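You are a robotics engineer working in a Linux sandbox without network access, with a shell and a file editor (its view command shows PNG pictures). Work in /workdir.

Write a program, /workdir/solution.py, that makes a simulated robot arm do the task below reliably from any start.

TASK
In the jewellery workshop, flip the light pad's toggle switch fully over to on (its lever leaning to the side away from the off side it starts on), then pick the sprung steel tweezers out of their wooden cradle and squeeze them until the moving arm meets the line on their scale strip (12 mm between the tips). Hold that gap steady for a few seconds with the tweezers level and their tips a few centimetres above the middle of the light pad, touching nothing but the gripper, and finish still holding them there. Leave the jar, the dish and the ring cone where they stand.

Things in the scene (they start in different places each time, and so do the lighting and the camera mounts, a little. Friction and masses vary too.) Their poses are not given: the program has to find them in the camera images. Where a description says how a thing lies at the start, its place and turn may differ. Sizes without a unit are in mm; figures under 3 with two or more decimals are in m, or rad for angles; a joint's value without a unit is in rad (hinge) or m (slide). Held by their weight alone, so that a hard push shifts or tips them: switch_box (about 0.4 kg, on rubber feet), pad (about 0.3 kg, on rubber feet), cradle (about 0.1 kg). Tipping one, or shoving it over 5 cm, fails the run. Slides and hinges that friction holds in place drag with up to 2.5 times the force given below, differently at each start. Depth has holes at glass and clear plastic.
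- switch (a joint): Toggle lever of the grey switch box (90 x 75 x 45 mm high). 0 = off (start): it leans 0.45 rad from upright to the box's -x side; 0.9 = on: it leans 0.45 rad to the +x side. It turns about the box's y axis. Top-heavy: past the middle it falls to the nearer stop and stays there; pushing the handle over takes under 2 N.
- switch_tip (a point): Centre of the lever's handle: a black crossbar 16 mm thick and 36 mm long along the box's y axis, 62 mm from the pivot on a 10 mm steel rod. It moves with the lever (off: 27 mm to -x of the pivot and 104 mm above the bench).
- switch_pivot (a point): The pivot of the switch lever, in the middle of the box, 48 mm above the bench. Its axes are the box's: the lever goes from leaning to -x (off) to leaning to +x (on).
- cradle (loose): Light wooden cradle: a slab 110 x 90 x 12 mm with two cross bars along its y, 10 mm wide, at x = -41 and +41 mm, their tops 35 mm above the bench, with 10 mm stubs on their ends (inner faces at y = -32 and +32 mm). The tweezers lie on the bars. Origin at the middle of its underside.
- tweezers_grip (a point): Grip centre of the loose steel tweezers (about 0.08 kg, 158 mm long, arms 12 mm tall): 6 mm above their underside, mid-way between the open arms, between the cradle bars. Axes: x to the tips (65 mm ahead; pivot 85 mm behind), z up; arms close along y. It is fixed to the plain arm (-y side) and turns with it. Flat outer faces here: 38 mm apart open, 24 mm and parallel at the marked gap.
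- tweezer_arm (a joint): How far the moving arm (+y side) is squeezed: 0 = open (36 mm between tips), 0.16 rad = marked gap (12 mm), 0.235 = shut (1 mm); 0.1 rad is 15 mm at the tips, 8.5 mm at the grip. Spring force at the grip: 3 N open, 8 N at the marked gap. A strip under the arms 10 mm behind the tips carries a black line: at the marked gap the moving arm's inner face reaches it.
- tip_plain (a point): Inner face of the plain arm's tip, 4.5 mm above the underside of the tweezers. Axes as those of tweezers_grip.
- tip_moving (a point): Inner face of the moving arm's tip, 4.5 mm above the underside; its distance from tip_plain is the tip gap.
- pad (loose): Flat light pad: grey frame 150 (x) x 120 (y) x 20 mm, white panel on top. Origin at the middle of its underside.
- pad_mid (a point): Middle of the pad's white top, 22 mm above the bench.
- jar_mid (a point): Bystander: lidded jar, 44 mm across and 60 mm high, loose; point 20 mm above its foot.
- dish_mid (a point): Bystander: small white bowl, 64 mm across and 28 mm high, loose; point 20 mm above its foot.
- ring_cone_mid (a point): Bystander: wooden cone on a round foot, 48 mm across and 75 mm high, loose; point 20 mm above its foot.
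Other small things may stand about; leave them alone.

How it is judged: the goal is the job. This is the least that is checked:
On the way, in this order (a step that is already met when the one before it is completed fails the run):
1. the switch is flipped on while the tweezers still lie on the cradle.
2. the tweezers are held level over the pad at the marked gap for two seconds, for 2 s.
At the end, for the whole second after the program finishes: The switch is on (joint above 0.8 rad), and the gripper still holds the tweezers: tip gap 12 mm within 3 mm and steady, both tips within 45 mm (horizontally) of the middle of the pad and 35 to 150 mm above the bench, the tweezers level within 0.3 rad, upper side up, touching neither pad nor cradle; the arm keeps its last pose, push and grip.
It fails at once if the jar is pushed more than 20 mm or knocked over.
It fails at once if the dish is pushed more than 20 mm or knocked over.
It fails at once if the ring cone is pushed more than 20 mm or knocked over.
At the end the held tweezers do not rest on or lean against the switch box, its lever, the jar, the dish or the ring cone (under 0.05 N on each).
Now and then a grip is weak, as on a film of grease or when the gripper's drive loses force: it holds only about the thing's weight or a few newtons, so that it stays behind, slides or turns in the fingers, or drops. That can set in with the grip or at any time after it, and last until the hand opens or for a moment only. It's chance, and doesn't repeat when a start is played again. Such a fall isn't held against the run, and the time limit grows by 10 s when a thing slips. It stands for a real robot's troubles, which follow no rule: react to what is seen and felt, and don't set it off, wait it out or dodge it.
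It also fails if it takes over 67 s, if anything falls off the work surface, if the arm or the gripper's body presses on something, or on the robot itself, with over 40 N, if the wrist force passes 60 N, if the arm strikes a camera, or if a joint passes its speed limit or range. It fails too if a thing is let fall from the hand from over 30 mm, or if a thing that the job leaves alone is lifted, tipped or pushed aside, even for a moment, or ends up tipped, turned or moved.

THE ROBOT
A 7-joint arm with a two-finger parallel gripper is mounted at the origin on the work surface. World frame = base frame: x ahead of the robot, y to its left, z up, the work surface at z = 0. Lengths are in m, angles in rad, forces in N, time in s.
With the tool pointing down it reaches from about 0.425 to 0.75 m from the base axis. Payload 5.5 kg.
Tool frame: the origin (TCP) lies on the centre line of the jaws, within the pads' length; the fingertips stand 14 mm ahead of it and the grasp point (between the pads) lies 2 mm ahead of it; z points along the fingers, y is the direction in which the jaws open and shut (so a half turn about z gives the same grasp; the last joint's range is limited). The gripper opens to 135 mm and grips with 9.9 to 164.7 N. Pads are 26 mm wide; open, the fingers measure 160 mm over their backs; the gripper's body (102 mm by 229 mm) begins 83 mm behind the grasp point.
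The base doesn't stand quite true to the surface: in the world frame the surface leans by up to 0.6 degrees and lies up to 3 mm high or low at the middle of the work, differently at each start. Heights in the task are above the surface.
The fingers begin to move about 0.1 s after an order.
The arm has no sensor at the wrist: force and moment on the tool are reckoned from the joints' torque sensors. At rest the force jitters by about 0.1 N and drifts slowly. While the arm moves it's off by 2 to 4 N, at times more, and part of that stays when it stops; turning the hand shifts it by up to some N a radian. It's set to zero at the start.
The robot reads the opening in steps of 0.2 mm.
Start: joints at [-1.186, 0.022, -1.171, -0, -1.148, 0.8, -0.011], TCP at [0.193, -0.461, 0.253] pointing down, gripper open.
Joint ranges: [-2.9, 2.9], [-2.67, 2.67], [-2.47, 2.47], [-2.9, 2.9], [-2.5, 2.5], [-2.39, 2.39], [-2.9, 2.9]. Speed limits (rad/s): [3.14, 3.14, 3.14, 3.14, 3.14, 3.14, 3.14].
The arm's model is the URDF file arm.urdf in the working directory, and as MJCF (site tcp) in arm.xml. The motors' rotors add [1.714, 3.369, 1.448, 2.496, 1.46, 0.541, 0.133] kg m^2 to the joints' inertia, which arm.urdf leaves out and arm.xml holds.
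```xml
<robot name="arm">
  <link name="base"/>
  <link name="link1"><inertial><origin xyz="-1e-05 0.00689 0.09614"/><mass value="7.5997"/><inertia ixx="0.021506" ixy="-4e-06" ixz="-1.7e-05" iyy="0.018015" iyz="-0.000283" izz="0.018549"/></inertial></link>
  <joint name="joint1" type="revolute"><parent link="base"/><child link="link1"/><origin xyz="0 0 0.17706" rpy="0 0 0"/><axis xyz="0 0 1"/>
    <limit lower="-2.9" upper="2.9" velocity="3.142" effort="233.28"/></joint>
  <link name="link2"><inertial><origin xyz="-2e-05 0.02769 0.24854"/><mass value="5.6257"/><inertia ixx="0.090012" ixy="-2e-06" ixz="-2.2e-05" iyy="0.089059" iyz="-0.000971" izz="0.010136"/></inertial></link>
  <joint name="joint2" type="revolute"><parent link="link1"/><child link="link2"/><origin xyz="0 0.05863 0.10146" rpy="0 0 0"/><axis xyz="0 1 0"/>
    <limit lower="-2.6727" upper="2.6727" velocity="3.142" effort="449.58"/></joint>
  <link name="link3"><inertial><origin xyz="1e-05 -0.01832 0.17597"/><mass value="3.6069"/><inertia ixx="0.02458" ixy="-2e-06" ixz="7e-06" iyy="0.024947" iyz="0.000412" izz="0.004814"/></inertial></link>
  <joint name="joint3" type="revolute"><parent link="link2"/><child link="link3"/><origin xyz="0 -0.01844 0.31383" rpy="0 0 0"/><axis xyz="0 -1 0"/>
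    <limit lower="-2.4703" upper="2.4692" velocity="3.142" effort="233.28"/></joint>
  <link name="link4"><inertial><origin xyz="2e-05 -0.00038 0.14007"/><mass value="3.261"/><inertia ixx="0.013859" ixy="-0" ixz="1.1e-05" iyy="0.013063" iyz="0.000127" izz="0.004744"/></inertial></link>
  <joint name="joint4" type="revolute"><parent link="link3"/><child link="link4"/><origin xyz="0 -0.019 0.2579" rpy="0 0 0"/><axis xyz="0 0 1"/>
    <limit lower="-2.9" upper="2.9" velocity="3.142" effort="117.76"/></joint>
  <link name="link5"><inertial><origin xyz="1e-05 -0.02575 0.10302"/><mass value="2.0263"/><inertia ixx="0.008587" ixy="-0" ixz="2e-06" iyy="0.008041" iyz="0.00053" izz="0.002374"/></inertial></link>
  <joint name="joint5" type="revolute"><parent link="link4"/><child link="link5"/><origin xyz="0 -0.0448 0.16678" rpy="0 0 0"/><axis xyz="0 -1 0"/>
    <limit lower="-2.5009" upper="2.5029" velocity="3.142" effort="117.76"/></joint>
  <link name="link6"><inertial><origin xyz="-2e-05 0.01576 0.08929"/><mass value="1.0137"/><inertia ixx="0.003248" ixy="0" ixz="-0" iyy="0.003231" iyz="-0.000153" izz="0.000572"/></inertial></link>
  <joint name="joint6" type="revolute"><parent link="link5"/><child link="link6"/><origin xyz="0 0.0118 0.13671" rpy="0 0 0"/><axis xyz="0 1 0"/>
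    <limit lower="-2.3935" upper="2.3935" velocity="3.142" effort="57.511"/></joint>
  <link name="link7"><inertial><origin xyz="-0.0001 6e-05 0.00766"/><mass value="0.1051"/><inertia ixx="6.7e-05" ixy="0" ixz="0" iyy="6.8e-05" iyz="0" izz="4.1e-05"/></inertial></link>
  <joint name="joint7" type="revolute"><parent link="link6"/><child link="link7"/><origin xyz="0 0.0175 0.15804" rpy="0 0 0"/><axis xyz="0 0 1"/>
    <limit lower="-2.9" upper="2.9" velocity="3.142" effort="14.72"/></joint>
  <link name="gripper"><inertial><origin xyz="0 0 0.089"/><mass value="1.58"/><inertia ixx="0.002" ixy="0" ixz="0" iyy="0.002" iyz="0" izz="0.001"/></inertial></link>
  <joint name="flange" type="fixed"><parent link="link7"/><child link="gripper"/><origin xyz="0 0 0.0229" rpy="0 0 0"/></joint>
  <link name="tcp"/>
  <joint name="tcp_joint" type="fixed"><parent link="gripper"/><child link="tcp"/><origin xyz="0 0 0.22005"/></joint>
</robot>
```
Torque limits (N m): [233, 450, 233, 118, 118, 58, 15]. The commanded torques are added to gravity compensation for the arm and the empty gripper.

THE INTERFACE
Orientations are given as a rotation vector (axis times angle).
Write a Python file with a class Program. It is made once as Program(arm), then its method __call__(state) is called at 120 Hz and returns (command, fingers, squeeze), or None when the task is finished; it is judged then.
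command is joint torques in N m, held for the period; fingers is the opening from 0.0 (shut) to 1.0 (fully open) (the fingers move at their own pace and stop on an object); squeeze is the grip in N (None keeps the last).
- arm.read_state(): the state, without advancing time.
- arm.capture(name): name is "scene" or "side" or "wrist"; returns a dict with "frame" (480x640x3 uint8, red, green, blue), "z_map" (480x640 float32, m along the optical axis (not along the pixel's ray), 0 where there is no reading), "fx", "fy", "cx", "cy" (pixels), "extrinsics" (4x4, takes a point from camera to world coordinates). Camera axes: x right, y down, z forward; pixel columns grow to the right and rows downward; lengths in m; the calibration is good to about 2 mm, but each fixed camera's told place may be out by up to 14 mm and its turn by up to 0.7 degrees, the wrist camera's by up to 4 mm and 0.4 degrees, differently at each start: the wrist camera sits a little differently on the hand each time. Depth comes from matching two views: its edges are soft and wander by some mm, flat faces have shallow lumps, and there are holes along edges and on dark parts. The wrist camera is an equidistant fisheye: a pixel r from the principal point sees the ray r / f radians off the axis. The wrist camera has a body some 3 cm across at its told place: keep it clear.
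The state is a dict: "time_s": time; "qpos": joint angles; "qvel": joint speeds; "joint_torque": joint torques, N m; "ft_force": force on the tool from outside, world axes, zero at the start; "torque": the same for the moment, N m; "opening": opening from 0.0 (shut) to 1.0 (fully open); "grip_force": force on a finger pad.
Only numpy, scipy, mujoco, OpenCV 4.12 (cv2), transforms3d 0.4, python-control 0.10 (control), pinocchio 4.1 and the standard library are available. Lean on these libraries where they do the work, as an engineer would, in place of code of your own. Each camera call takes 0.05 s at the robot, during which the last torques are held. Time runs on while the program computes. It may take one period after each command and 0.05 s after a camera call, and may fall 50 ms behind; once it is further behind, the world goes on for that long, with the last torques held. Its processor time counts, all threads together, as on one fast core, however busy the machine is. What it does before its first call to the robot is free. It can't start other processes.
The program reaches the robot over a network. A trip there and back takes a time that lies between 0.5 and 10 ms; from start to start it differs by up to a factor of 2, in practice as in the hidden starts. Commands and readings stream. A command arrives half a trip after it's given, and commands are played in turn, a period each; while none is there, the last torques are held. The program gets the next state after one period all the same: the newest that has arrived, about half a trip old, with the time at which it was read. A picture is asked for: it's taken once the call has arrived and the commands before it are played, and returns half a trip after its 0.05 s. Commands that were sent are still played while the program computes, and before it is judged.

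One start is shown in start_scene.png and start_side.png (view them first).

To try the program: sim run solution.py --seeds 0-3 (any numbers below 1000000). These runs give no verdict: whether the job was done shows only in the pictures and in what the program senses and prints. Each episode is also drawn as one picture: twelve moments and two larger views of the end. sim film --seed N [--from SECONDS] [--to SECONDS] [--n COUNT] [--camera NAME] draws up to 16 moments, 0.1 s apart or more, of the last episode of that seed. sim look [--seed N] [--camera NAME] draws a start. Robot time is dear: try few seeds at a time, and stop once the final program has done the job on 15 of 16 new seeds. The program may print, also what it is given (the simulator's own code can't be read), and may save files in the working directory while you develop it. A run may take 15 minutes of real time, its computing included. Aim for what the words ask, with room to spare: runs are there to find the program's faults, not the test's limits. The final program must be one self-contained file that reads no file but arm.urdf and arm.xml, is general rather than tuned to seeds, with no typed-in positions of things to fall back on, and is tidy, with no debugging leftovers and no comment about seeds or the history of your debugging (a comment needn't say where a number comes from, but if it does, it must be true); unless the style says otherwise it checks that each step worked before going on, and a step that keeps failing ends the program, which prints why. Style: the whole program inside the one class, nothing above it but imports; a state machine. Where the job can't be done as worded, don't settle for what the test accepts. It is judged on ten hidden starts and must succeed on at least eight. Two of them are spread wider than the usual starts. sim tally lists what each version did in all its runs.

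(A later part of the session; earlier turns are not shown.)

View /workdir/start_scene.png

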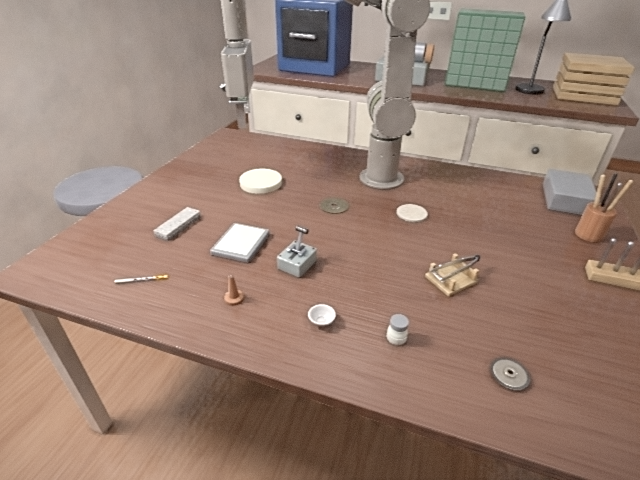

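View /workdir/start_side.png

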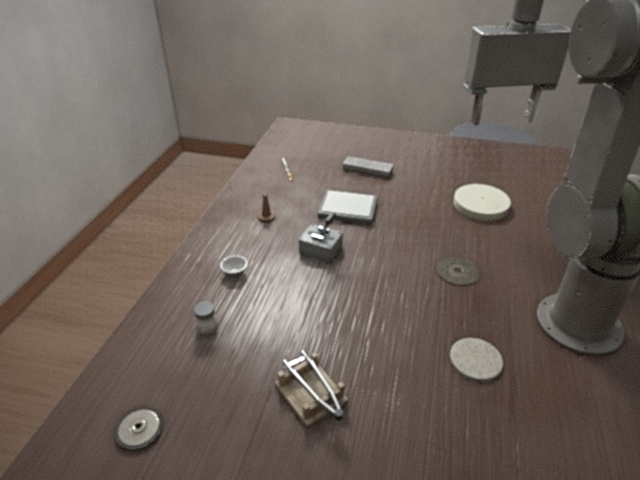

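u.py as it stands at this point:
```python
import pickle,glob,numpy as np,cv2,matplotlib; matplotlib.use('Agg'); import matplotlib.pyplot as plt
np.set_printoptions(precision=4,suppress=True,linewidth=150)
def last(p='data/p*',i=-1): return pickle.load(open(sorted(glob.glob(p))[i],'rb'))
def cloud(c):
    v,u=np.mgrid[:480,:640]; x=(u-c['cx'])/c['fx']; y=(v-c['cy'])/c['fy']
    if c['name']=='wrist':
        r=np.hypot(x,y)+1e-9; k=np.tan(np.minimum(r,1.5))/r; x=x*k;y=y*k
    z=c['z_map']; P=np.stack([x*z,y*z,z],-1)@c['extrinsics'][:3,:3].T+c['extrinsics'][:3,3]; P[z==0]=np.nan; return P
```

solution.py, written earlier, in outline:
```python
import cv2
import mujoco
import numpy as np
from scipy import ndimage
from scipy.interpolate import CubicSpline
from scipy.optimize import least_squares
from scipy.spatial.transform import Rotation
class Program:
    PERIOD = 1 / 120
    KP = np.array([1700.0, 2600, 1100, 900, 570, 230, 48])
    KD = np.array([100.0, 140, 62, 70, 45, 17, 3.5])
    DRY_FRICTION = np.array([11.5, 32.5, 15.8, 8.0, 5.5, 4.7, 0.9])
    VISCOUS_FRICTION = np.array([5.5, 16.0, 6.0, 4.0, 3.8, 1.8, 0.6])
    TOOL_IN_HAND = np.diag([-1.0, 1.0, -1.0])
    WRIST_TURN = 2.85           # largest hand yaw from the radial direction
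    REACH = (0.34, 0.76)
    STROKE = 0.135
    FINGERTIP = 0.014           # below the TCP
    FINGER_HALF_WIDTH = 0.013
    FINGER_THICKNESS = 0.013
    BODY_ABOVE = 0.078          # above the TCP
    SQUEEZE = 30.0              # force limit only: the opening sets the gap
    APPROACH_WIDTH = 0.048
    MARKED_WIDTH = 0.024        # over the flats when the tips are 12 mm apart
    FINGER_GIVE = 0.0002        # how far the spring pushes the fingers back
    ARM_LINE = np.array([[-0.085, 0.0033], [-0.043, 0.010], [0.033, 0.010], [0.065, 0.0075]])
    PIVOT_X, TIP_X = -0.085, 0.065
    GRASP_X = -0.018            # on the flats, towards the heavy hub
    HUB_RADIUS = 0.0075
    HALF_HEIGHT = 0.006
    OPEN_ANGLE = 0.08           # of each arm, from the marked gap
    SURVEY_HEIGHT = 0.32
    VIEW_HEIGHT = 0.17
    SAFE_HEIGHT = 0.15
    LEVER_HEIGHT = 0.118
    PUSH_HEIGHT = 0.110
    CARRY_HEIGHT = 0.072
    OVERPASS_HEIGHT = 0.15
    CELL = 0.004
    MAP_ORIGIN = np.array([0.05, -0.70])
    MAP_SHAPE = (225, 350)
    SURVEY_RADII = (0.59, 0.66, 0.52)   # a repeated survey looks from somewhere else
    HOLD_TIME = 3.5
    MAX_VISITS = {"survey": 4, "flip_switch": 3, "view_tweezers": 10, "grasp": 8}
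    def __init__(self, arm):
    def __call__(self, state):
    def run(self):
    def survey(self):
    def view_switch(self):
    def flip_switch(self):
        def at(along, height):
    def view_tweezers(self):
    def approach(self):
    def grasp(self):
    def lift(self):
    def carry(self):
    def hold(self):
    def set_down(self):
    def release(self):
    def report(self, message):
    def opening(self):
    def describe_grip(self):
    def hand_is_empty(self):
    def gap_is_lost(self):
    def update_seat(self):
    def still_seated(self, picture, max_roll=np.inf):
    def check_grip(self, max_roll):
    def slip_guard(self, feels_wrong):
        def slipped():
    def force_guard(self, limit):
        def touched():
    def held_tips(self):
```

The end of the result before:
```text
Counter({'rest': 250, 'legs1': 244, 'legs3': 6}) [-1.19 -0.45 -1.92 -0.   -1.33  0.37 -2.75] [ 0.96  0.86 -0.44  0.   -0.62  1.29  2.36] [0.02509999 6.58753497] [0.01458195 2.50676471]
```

```bash
cd /workdir; sim run solution.py --seeds 100-107
```

```text
seed 100: ran (28.88 s, 1.53 s of it while the program computed)
  peaks (forces smoothed over 0.04 s; joint_speed as a share of its limit): {'wrist_N': 3.08, 'joint_speed': 0.29}
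  printed:
    [ 13.7 s] switch is on: handle 26 mm past the pivot
    [ 27.6 s] done: opening 24.0 mm at 9.5 N, tips 0 mm off the pad's middle and 72 mm above the bench, tilt 0.00 rad
seed 101: ran (28.56 s, 1.52 s of it while the program computed)
  peaks (forces smoothed over 0.04 s; joint_speed as a share of its limit): {'wrist_N': 4.03, 'joint_speed': 0.51}
  printed:
    [ 14.6 s] switch is on: handle 26 mm past the pivot
    [ 27.2 s] done: opening 24.0 mm at 8.8 N, tips 0 mm off the pad's middle and 71 mm above the bench, tilt 0.00 rad
seed 102: ran (30.91 s, 1.48 s of it while the program computed)
  peaks (forces smoothed over 0.04 s; joint_speed as a share of its limit): {'wrist_N': 4.34, 'joint_speed': 0.29}
  printed:
    [ 13.1 s] switch is on: handle 25 mm past the pivot
    [ 29.6 s] done: opening 24.0 mm at 9.3 N, tips 0 mm off the pad's middle and 72 mm above the bench, tilt 0.00 rad
seed 103: ran (31.37 s, 1.56 s of it while the program computed)
  peaks (forces smoothed over 0.04 s; joint_speed as a share of its limit): {'wrist_N': 3.21, 'joint_speed': 0.4}
  printed:
    [ 14.3 s] switch is on: handle 25 mm past the pivot
    [ 30.1 s] done: opening 24.0 mm at 9.2 N, tips 0 mm off the pad's middle and 72 mm above the bench, tilt 0.00 rad
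seed 104: ran (28.67 s, 1.47 s of it while the program computed)
  peaks (forces smoothed over 0.04 s; joint_speed as a share of its limit): {'wrist_N': 3.27, 'joint_speed': 0.47}
  printed:
    [ 13.3 s] switch is on: handle 26 mm past the pivot
    [ 27.4 s] done: opening 24.0 mm at 9.0 N, tips 0 mm off the pad's middle and 73 mm above the bench, tilt 0.00 rad
seed 105: ran (29.57 s, 1.64 s of it while the program computed)
  peaks (forces smoothed over 0.04 s; joint_speed as a share of its limit): {'wrist_N': 3.15, 'joint_speed': 0.31}
  printed:
    [ 12.7 s] switch is on: handle 26 mm past the pivot
    [ 28.3 s] done: opening 24.0 mm at 9.3 N, tips 0 mm off the pad's middle and 72 mm above the bench, tilt 0.00 rad
seed 106: ran (29.08 s, 1.57 s of it while the program computed)
  peaks (forces smoothed over 0.04 s; joint_speed as a share of its limit): {'wrist_N': 4.67, 'joint_speed': 0.29}
  printed:
    [ 13.6 s] switch is on: handle 26 mm past the pivot
    [ 27.8 s] done: opening 24.0 mm at 9.4 N, tips 1 mm off the pad's middle and 71 mm above the bench, tilt 0.00 rad
seed 107: ran (29.13 s, 1.61 s of it while the program computed)
  peaks (forces smoothed over 0.04 s; joint_speed as a share of its limit): {'wrist_N': 3.13, 'joint_speed': 0.33}
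  printed:
    [ 14.0 s] switch is on: handle 27 mm past the pivot
    [ 27.8 s] done: opening 24.0 mm at 9.6 N, tips 0 mm off the pad's middle and 73 mm above the bench, tilt 0.00 rad
seed 100 drawn, picture: /workdir/pics/film_30_100.png
seed 101 drawn, picture: /workdir/pics/film_30_101.png
seed 102 drawn, picture: /workdir/pics/film_30_102.png
seed 103 drawn, picture: /workdir/pics/film_30_103.png
seed 104 drawn, picture: /workdir/pics/film_30_104.png
seed 105 drawn, picture: /workdir/pics/film_30_105.png
seed 106 drawn, picture: /workdir/pics/film_30_106.png
seed 107 drawn, picture: /workdir/pics/film_30_107.png
8 run
```

```bash
cd /workdir; sim run solution.py --seeds 108-115; cat > mont.py <<'E'
import cv2,glob,sys,numpy as np
T=[]
for s in range(int(sys.argv[1]),int(sys.argv[1])+8):
    im=cv2.imread(sorted(glob.glob(f'pics/film_*_{s}.png'))[-1])
    a=cv2.resize(im[75:200,20:280],(468,225)); b=cv2.resize(im[525:650,920:1180],(468,225))
    T.append(np.hstack([np.vstack([a,b]),im[675:1125,620:1120]]))
cv2.imwrite(sys.argv[2],np.vstack([np.hstack(T[i:i+2]) for i in range(0,8,2)]))
E
python mont.py 100 m.png; python mont.py 108 m2.png
```

View /workdir/m.png

View /workdir/m2.png

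```text
seed 108: ran (28.27 s, 1.88 s of it while the program computed)
  peaks (forces smoothed over 0.04 s; joint_speed as a share of its limit): {'wrist_N': 3.79, 'joint_speed': 0.33}
  printed:
    [ 13.1 s] switch is on: handle 24 mm past the pivot
    [ 27.0 s] done: opening 24.0 mm at 9.3 N, tips 1 mm off the pad's middle and 71 mm above the bench, tilt 0.00 rad
seed 109: ran (29.16 s, 1.6 s of it while the program computed)
  peaks (forces smoothed over 0.04 s; joint_speed as a share of its limit): {'wrist_N': 3.61, 'joint_speed': 0.36}
  printed:
    [ 13.0 s] switch is on: handle 25 mm past the pivot
    [ 27.9 s] done: opening 24.0 mm at 9.4 N, tips 0 mm off the pad's middle and 72 mm above the bench, tilt 0.00 rad
seed 110: ran (29.14 s, 1.62 s of it while the program computed)
  peaks (forces smoothed over 0.04 s; joint_speed as a share of its limit): {'wrist_N': 3.19, 'joint_speed': 0.5}
  printed:
    [ 14.5 s] switch is on: handle 25 mm past the pivot
    [ 27.8 s] done: opening 24.0 mm at 9.1 N, tips 0 mm off the pad's middle and 72 mm above the bench, tilt 0.00 rad
seed 111: ran (28.66 s, 1.55 s of it while the program computed)
  peaks (forces smoothed over 0.04 s; joint_speed as a share of its limit): {'wrist_N': 3.48, 'joint_speed': 0.51}
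  printed:
    [ 14.6 s] switch is on: handle 26 mm past the pivot
    [ 27.4 s] done: opening 24.0 mm at 9.4 N, tips 0 mm off the pad's middle and 72 mm above the bench, tilt 0.00 rad
seed 112: ran (27.4 s, 1.53 s of it while the program computed)
  peaks (forces smoothed over 0.04 s; joint_speed as a share of its limit): {'wrist_N': 3.51, 'joint_speed': 0.51}
  printed:
    [ 13.2 s] switch is on: handle 26 mm past the pivot
    [ 26.1 s] done: opening 24.0 mm at 9.3 N, tips 1 mm off the pad's middle and 72 mm above the bench, tilt 0.00 rad
seed 113: ran (27.47 s, 1.71 s of it while the program computed)
  peaks (forces smoothed over 0.04 s; joint_speed as a share of its limit): {'wrist_N': 3.0, 'joint_speed': 0.33}
  printed:
    [ 12.4 s] switch is on: handle 26 mm past the pivot
    [ 26.2 s] done: opening 24.0 mm at 9.3 N, tips 0 mm off the pad's middle and 71 mm above the bench, tilt 0.00 rad
seed 114: ran (28.02 s, 1.57 s of it while the program computed)
  peaks (forces smoothed over 0.04 s; joint_speed as a share of its limit): {'wrist_N': 3.44, 'joint_speed': 0.37}
  printed:
    [ 11.9 s] switch is on: handle 25 mm past the pivot
    [ 26.7 s] done: opening 24.0 mm at 9.1 N, tips 1 mm off the pad's middle and 71 mm above the bench, tilt 0.00 rad
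seed 115: ran (29.89 s, 1.63 s of it while the program computed)
  peaks (forces smoothed over 0.04 s; joint_speed as a share of its limit): {'wrist_N': 3.59, 'joint_speed': 0.29}
  printed:
    [ 12.4 s] switch is on: handle 26 mm past the pivot
    [ 28.6 s] done: opening 24.0 mm at 9.0 N, tips 1 mm off the pad's middle and 73 mm above the bench, tilt 0.00 rad
seed 108 drawn, picture: /workdir/pics/film_38_108.png
seed 109 drawn, picture: /workdir/pics/film_38_109.png
seed 110 drawn, picture: /workdir/pics/film_38_110.png
seed 111 drawn, picture: /workdir/pics/film_38_111.png
seed 112 drawn, picture: /workdir/pics/film_38_112.png
seed 113 drawn, picture: /workdir/pics/film_38_113.png
seed 114 drawn, picture: /workdir/pics/film_38_114.png
seed 115 drawn, picture: /workdir/pics/film_38_115.png
8 run
```

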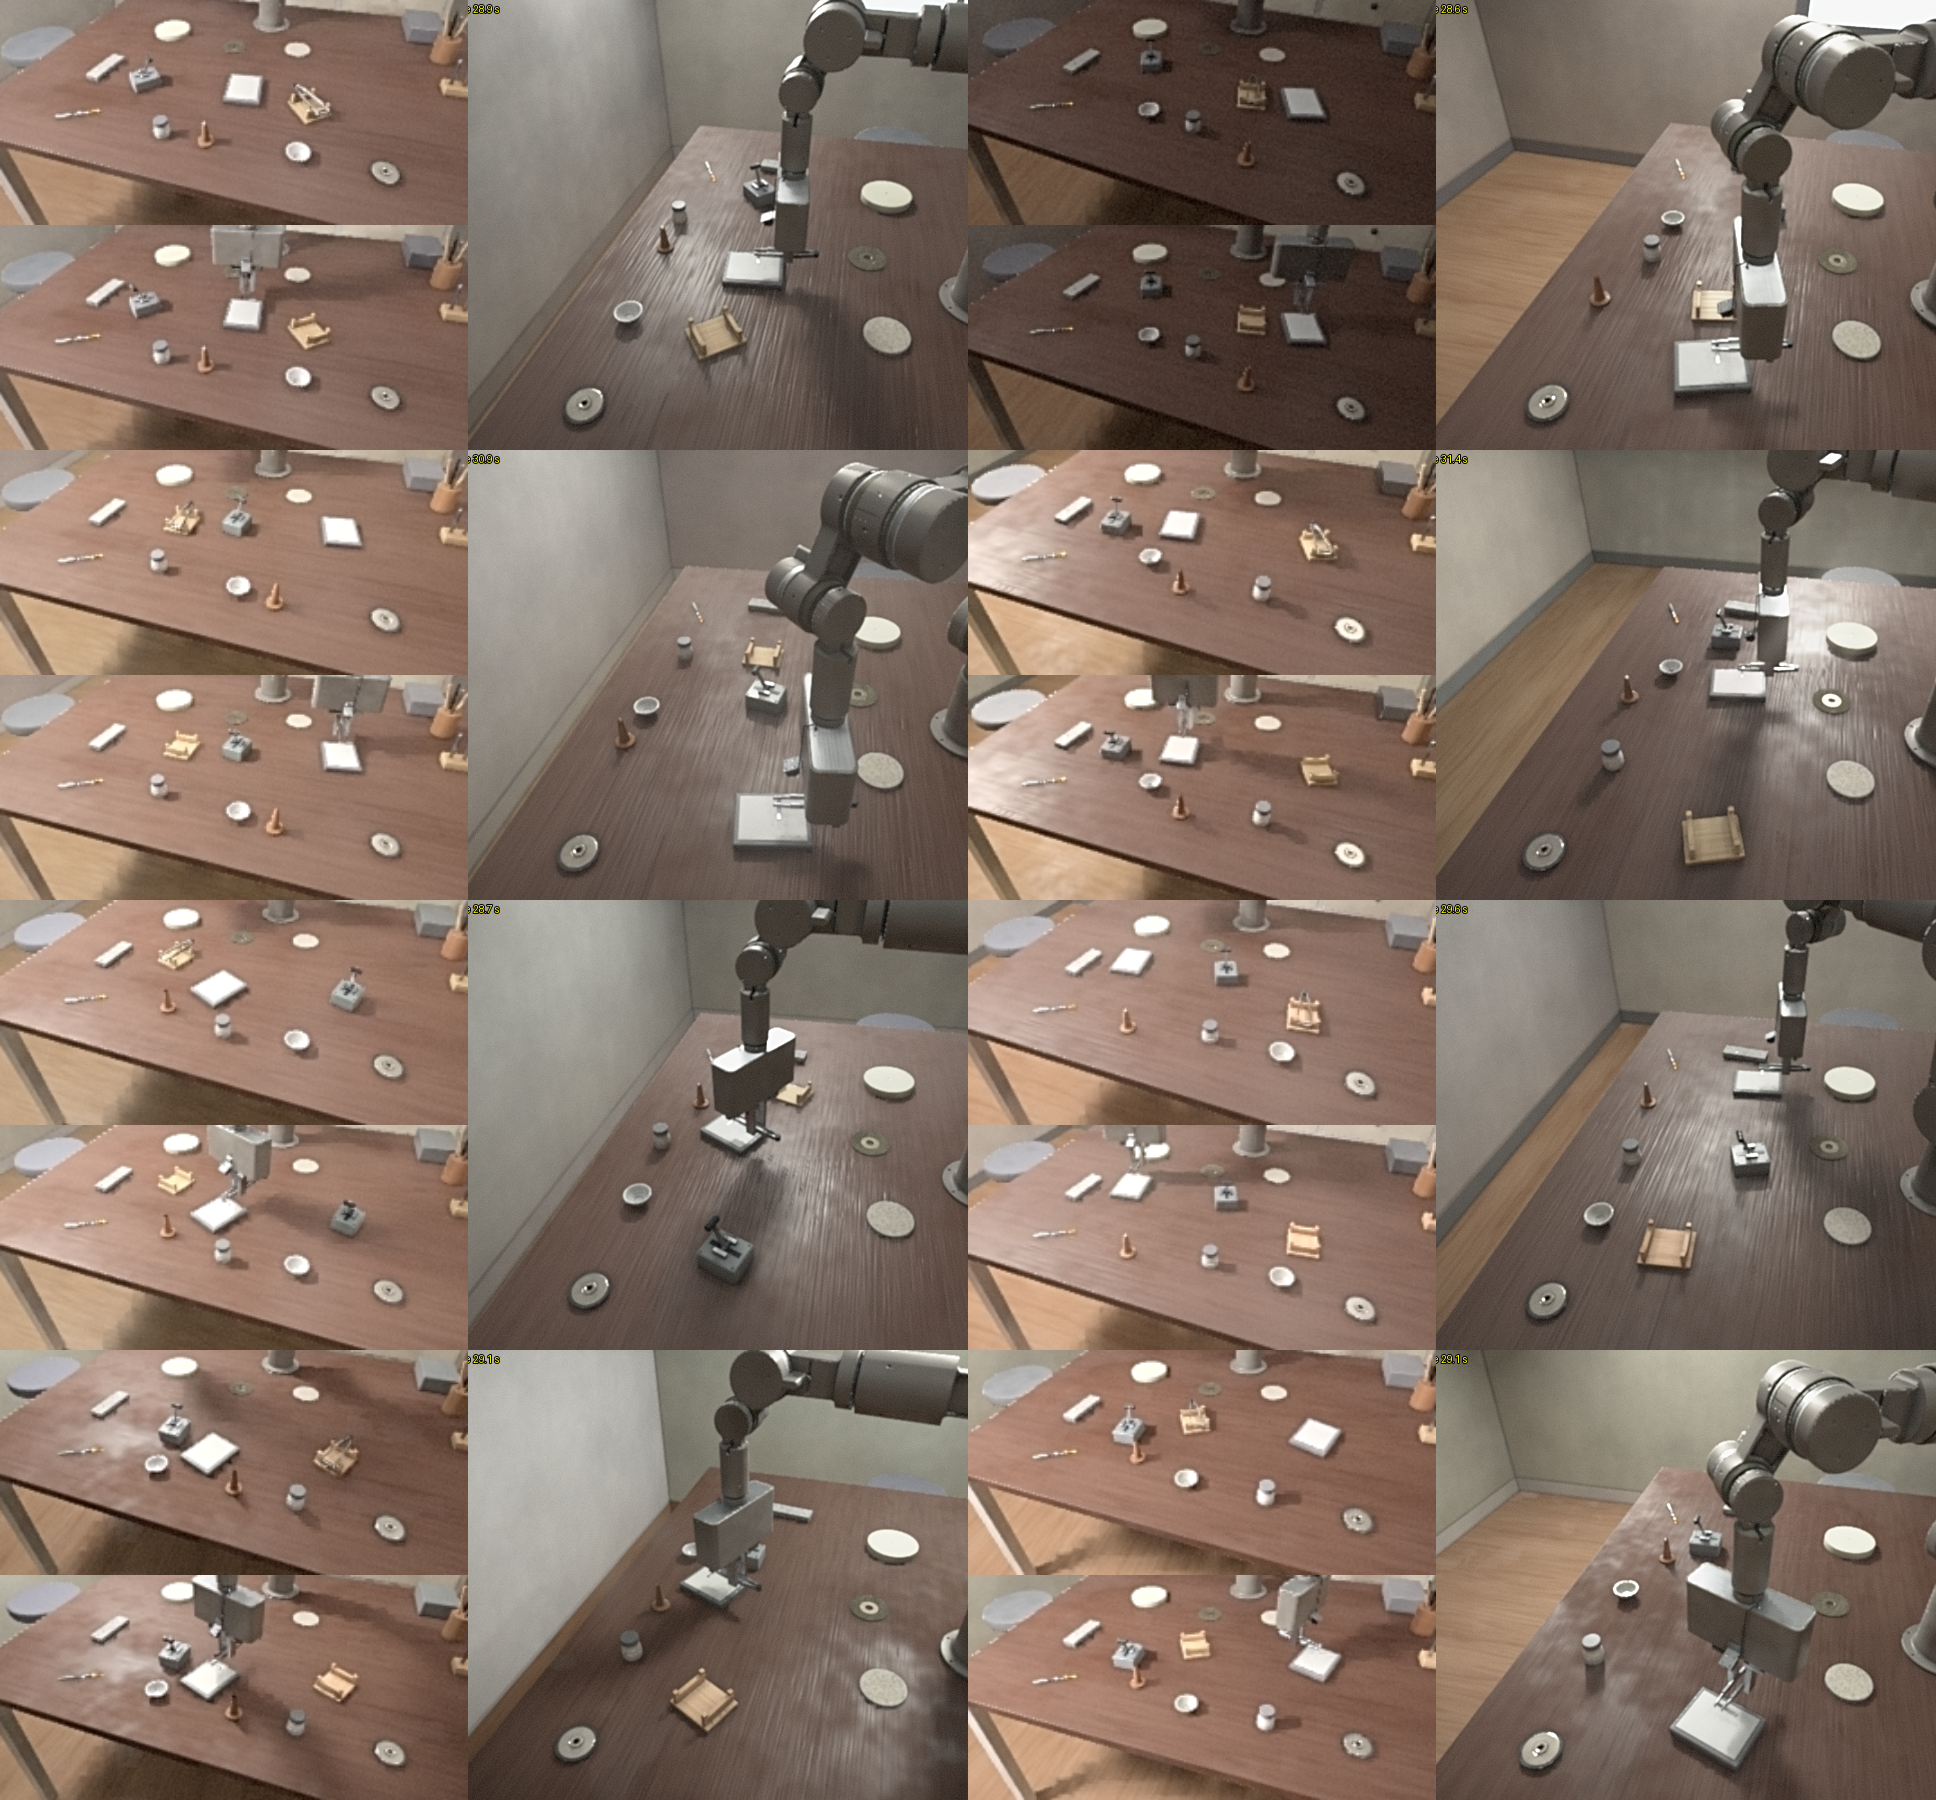

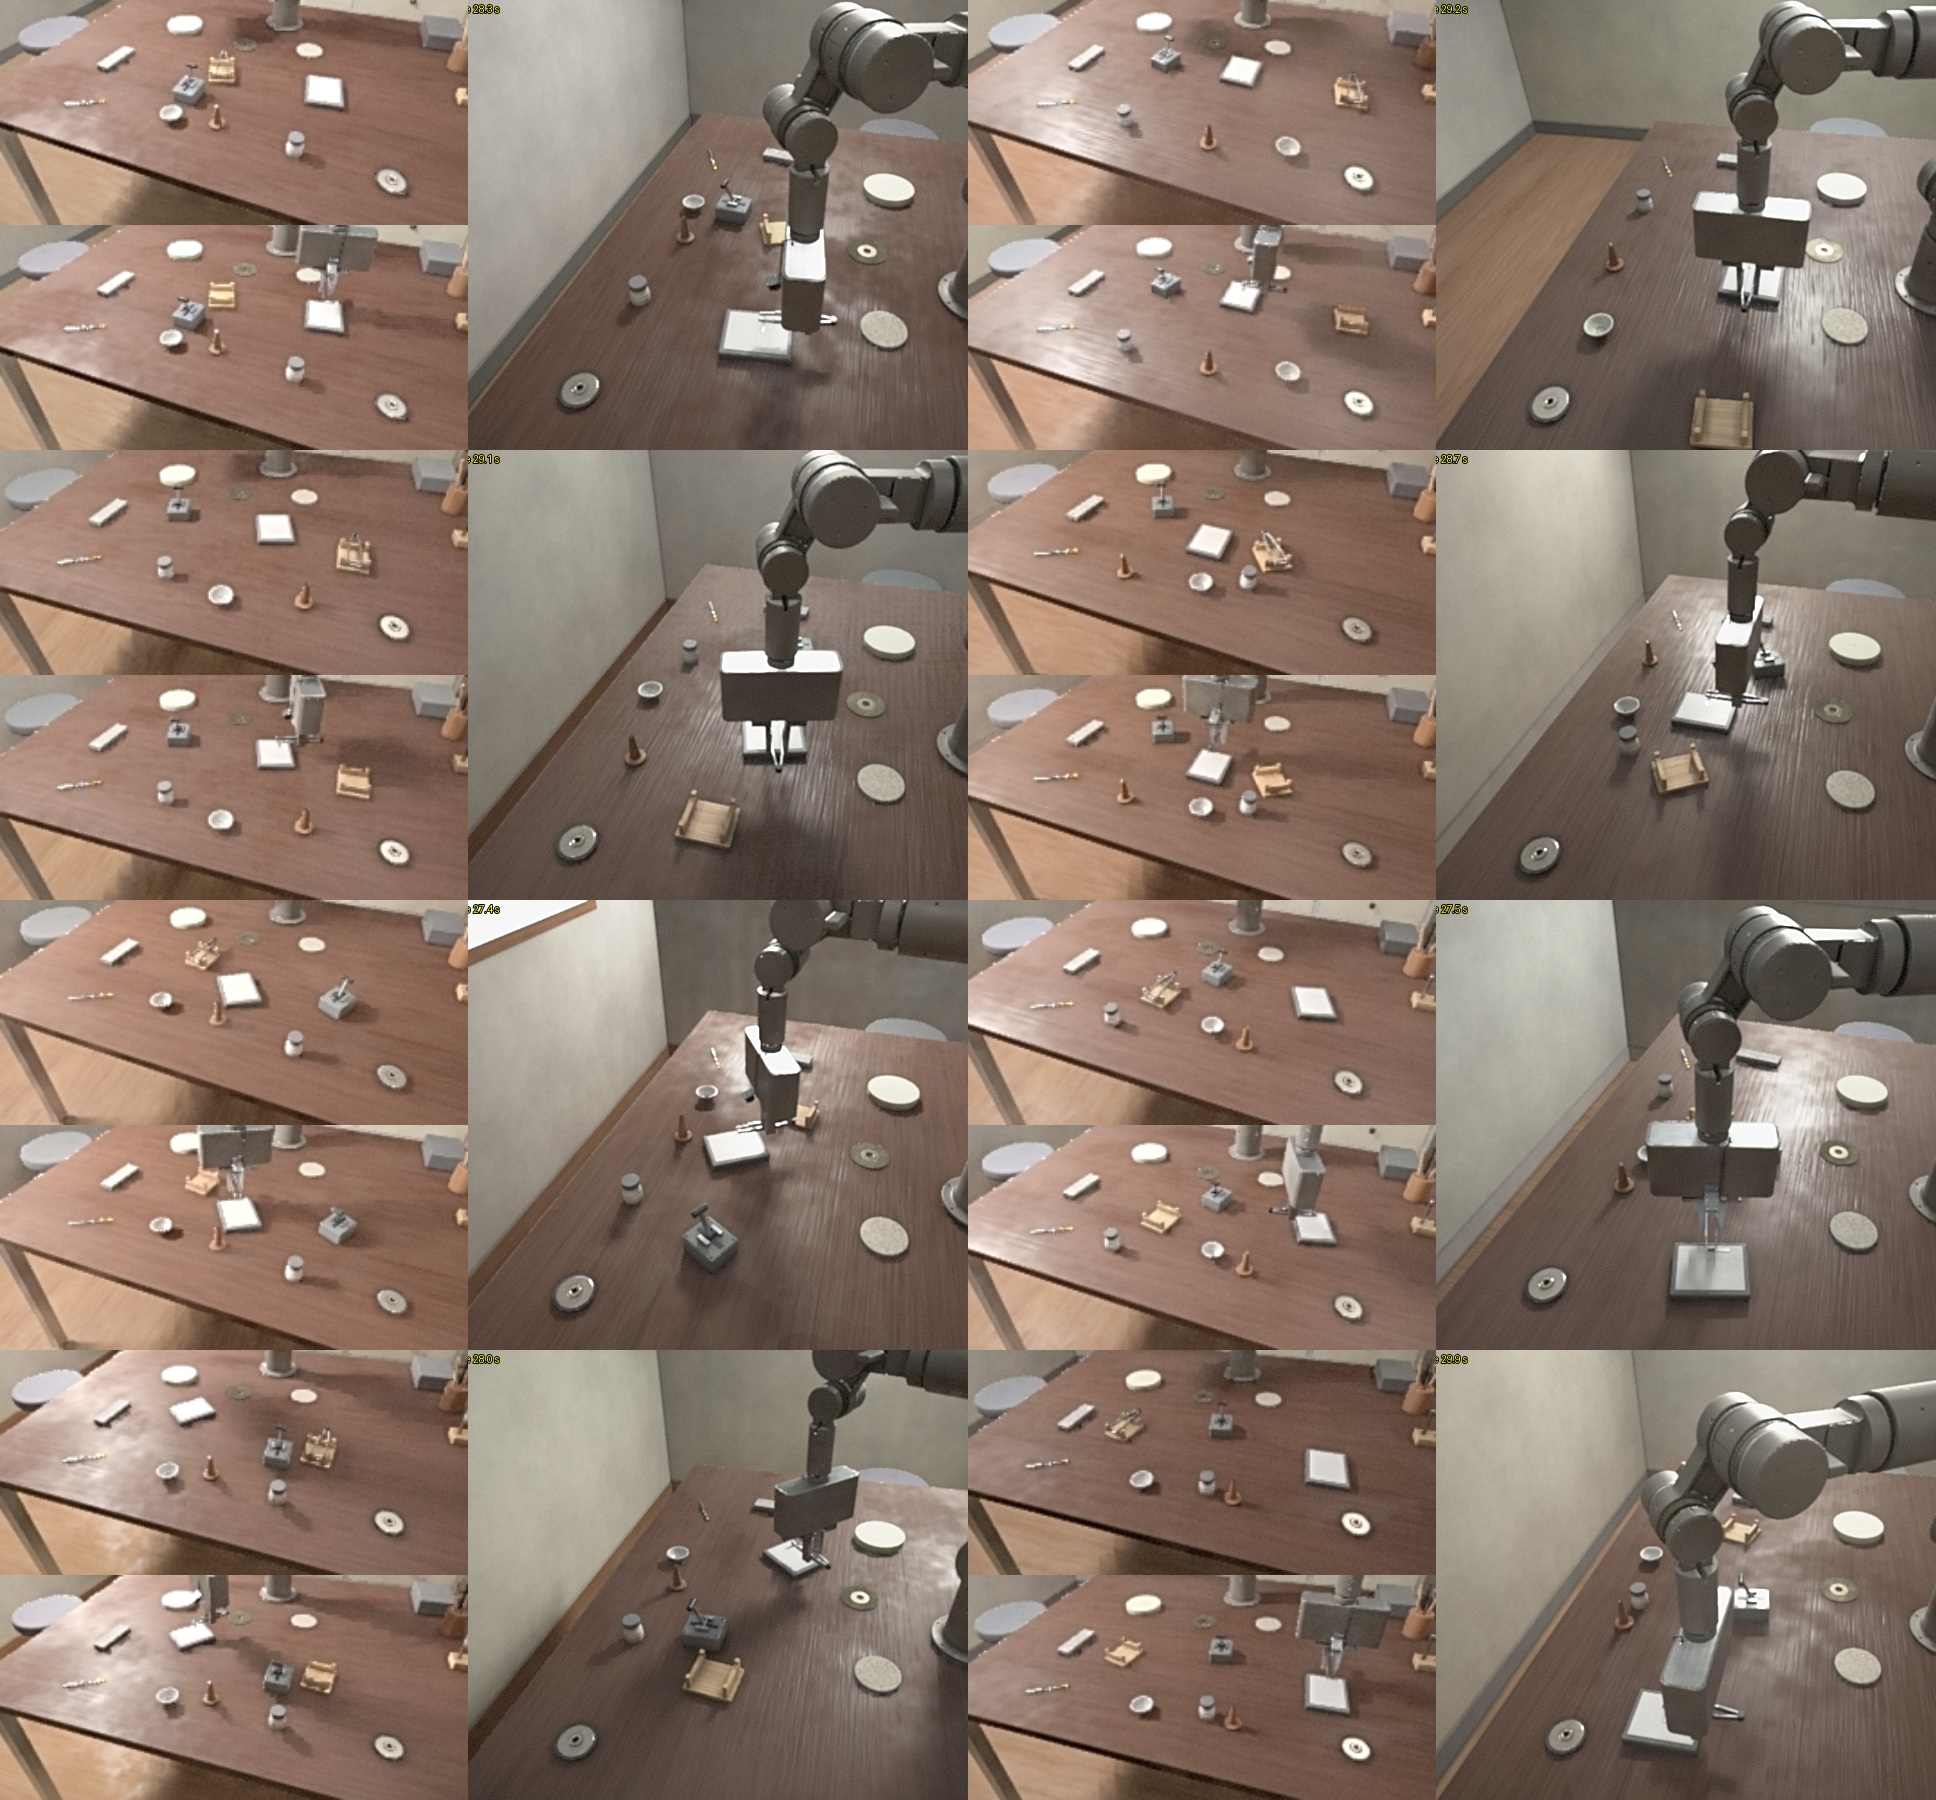

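```bash
cd /workdir; cat > mock.py <<'E'
from u import *
from solution import Program
def trial(f,pick,lose=None,unmoved=False):
    caps,log,x=pickle.load(open(f,'rb')); c=pick([c for c in caps if c['hand'][2]<.1])
    l=min(log,key=lambda l:abs(l['time_s']-c['t'])); st=dict(l,time_s=0.,grip_force=6.,qvel=np.zeros(7))
    class A:
        def read_state(s): return st
        def capture(s,n): return dict(c)
    p=Program(A()); list(zip(range(0),[])); g=p.photograph()
    for _ in g: st['time_s']+=1/120
    p.camera_place=x['cam']; p.bench=x['bench']; p.heights=x['h']; p.seat=p.measure_seat(c)
    h=p.hand_pose(); p.grasp_pose=h+([0,0,-.02,0,0,0] if unmoved else [.2,0,0,0,0,0])
    def m():
        n=yield from p.set_down(); e=p.hand_pose(); print('  ->',n.__name__,'moved',(e-h).round(3),'fingertips mm',round(1000*(e[2]-.014-p.bench_level(e)),1))
        n=yield from n(); print('  ->',n.__name__,round(p.now(),1),'s')
    p.machine=m()
    while p(st) is not None:
        st['time_s']+=1/120
        if p.reference is not None: st['qpos']=p.reference[0]
        if lose and st['time_s']>lose: st['grip_force']=0.
f='data/r1799214917298.pk'
trial(f,lambda C:C[-1]); trial(f,lambda C:C[-1],lose=.8); trial(f,lambda C:C[-1],unmoved=True); trial(f,lambda C:C[-1],lose=.01)
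trial(f,lambda C:[c for c in C if 17.9<c['t']<18.4][-1])
E
python mock.py; sim tally solution.py; mkdir -p dev; mv f_*.py dev.py devgap.py gap.py fault.py turn.py roll.py hook.py probe.py fuzz.py mock.py off.py ed.py pl.py fr.py v.py u.py mont.py mk.sh m.png m2.png p.png data dev/; ls
```

```text
[  0.3 s] bad grip: opening 24.0 mm at 6.0 N, tweezers pitched 0.03 rad and rolled -0.03 rad in the fingers
  -> release moved [-0.06  -0.08  -0.063  0.     0.032 -0.   ] fingertips mm 4.4
  -> view_tweezers 6.6 s
[  0.3 s] bad grip: opening 24.0 mm at 6.0 N, tweezers pitched 0.03 rad and rolled -0.03 rad in the fingers
  -> release moved [-0.034 -0.045 -0.    -0.    -0.    -0.   ] fingertips mm 67.0
  -> view_tweezers 3.0 s
[  0.3 s] bad grip: opening 24.0 mm at 6.0 N, tweezers pitched 0.03 rad and rolled -0.03 rad in the fingers
  -> release moved [-0.   -0.   -0.02 -0.    0.   -0.  ] fingertips mm 46.4
  -> view_tweezers 3.3 s
[  0.3 s] the tweezers have left the hand
  -> release moved [0. 0. 0. 0. 0. 0.] fingertips mm 66.4
  -> view_tweezers 2.2 s
versions 1-3: 9 runs
version 4, devgap.py: 1 runs, on seeds 3; peak wrist force 2 N, highest fall 0 mm, largest shift of a thing to be left alone 0 mm
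version 5, f_a.py: 1 runs, on seeds 2; peak wrist force 50 N, highest fall 25 mm, largest shift of a thing to be left alone 0 mm
version 6, f_b.py: 1 runs, on seeds 4; peak wrist force 3 N, highest fall 32 mm, largest shift of a thing to be left alone 0 mm
version 7, f_c.py: 1 runs, on seeds 7; peak wrist force 3 N, highest fall 4 mm, largest shift of a thing to be left alone 0 mm
version 8, f_a.py: 2 runs, on seeds 5-6; peak wrist force 11 N, highest fall 24 mm, largest shift of a thing to be left alone 0 mm
version 9, f_t.py: 1 runs, on seeds 7; peak wrist force 24 N, highest fall 3 mm, largest shift of a thing to be left alone 0 mm
version 10, f_d.py: 1 runs, on seeds 8; peak wrist force 4 N, highest fall 0 mm, largest shift of a thing to be left alone 0 mm
version 11, f_e.py: 1 runs, on seeds 1; peak wrist force 3 N, highest fall 10 mm, largest shift of a thing to be left alone 0 mm
version 12, f_a.py: 2 runs, on seeds 6,9; peak wrist force 3 N, highest fall 31 mm, largest shift of a thing to be left alone 0 mm
version 13, f_t.py: 1 runs, on seeds 7; peak wrist force 5 N, highest fall 8 mm, largest shift of a thing to be left alone 0 mm
version 14, f_r.py: 1 runs, on seeds 10; peak wrist force 14 N, highest fall 2 mm, largest shift of a thing to be left alone 0 mm
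version 15, solution.py as it stands: 16 runs, on seeds 100-115; peak wrist force 5 N, highest fall 0 mm, largest shift of a thing to be left alone 0 mm
arm.urdf
arm.xml
dev
pics
solution.py
start_scene.png
start_side.png
Traceback (most recent call last):
  File "/workdir/mock.py", line 23, in <module>
    trial(f,lambda C:[c for c in C if 17.9<c['t']<18.4][-1])
    ~~~~~^^^^^^^^^^^^^^^^^^^^^^^^^^^^^^^^^^^^^^^^^^^^^^^^^^^
  File "/workdir/mock.py", line 4, in trial
    caps,log,x=pickle.load(open(f,'rb')); c=pick([c for c in caps if c['hand'][2]<.1])
                                            ~~~~^^^^^^^^^^^^^^^^^^^^^^^^^^^^^^^^^^^^^^
  File "/workdir/mock.py", line 23, in <lambda>
    trial(f,lambda C:[c for c in C if 17.9<c['t']<18.4][-1])
                     ~~~~~~~~~~~~~~~~~~~~~~~~~~~~~~~~~~^^^^
IndexError: list index out of range
```

```bash
cd /workdir; sed -i "s#^f='data#f='dev/data#; /^trial(f,lambda C:C\[-1\]);/d; s/if 17.9<c\['t'\]<18.4/if c['t']<19/" dev/mock.py; PYTHONDONTWRITEBYTECODE=1 PYTHONPATH=.:dev python dev/mock.py; sim tally solution.py | tail -1
```

```text
version 15, solution.py as it stands: 16 runs, on seeds 100-115; peak wrist force 5 N, highest fall 0 mm, largest shift of a thing to be left alone 0 mm
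Traceback (most recent call last):
  File "/workdir/dev/mock.py", line 1, in <module>
    from u import *
  File "/workdir/dev/u.py", line 1, in <module>
    import pickle,glob,numpy as np,cv2,matplotlib; matplotlib.use('Agg'); import matplotlib.pyplot as plt
    ^^^^^^^^^^^^^^^^^^^^^^^^^^^^^^^^^^^^^^^^^^^^^
ModuleNotFoundError: No module named 'cv2'
```

```bash
cd /workdir; PYTHONDONTWRITEBYTECODE=1 PYTHONPATH=.:dev:$PYTHONPATH python dev/mock.py
```

```text
[  0.3 s] bad grip: opening 24.0 mm at 6.0 N, tweezers pitched -0.50 rad and rolled 0.01 rad in the fingers
  -> release moved [ 0.003  0.008 -0.033  0.     0.     0.   ] fingertips mm 23.7
  -> view_tweezers 4.1 s
```

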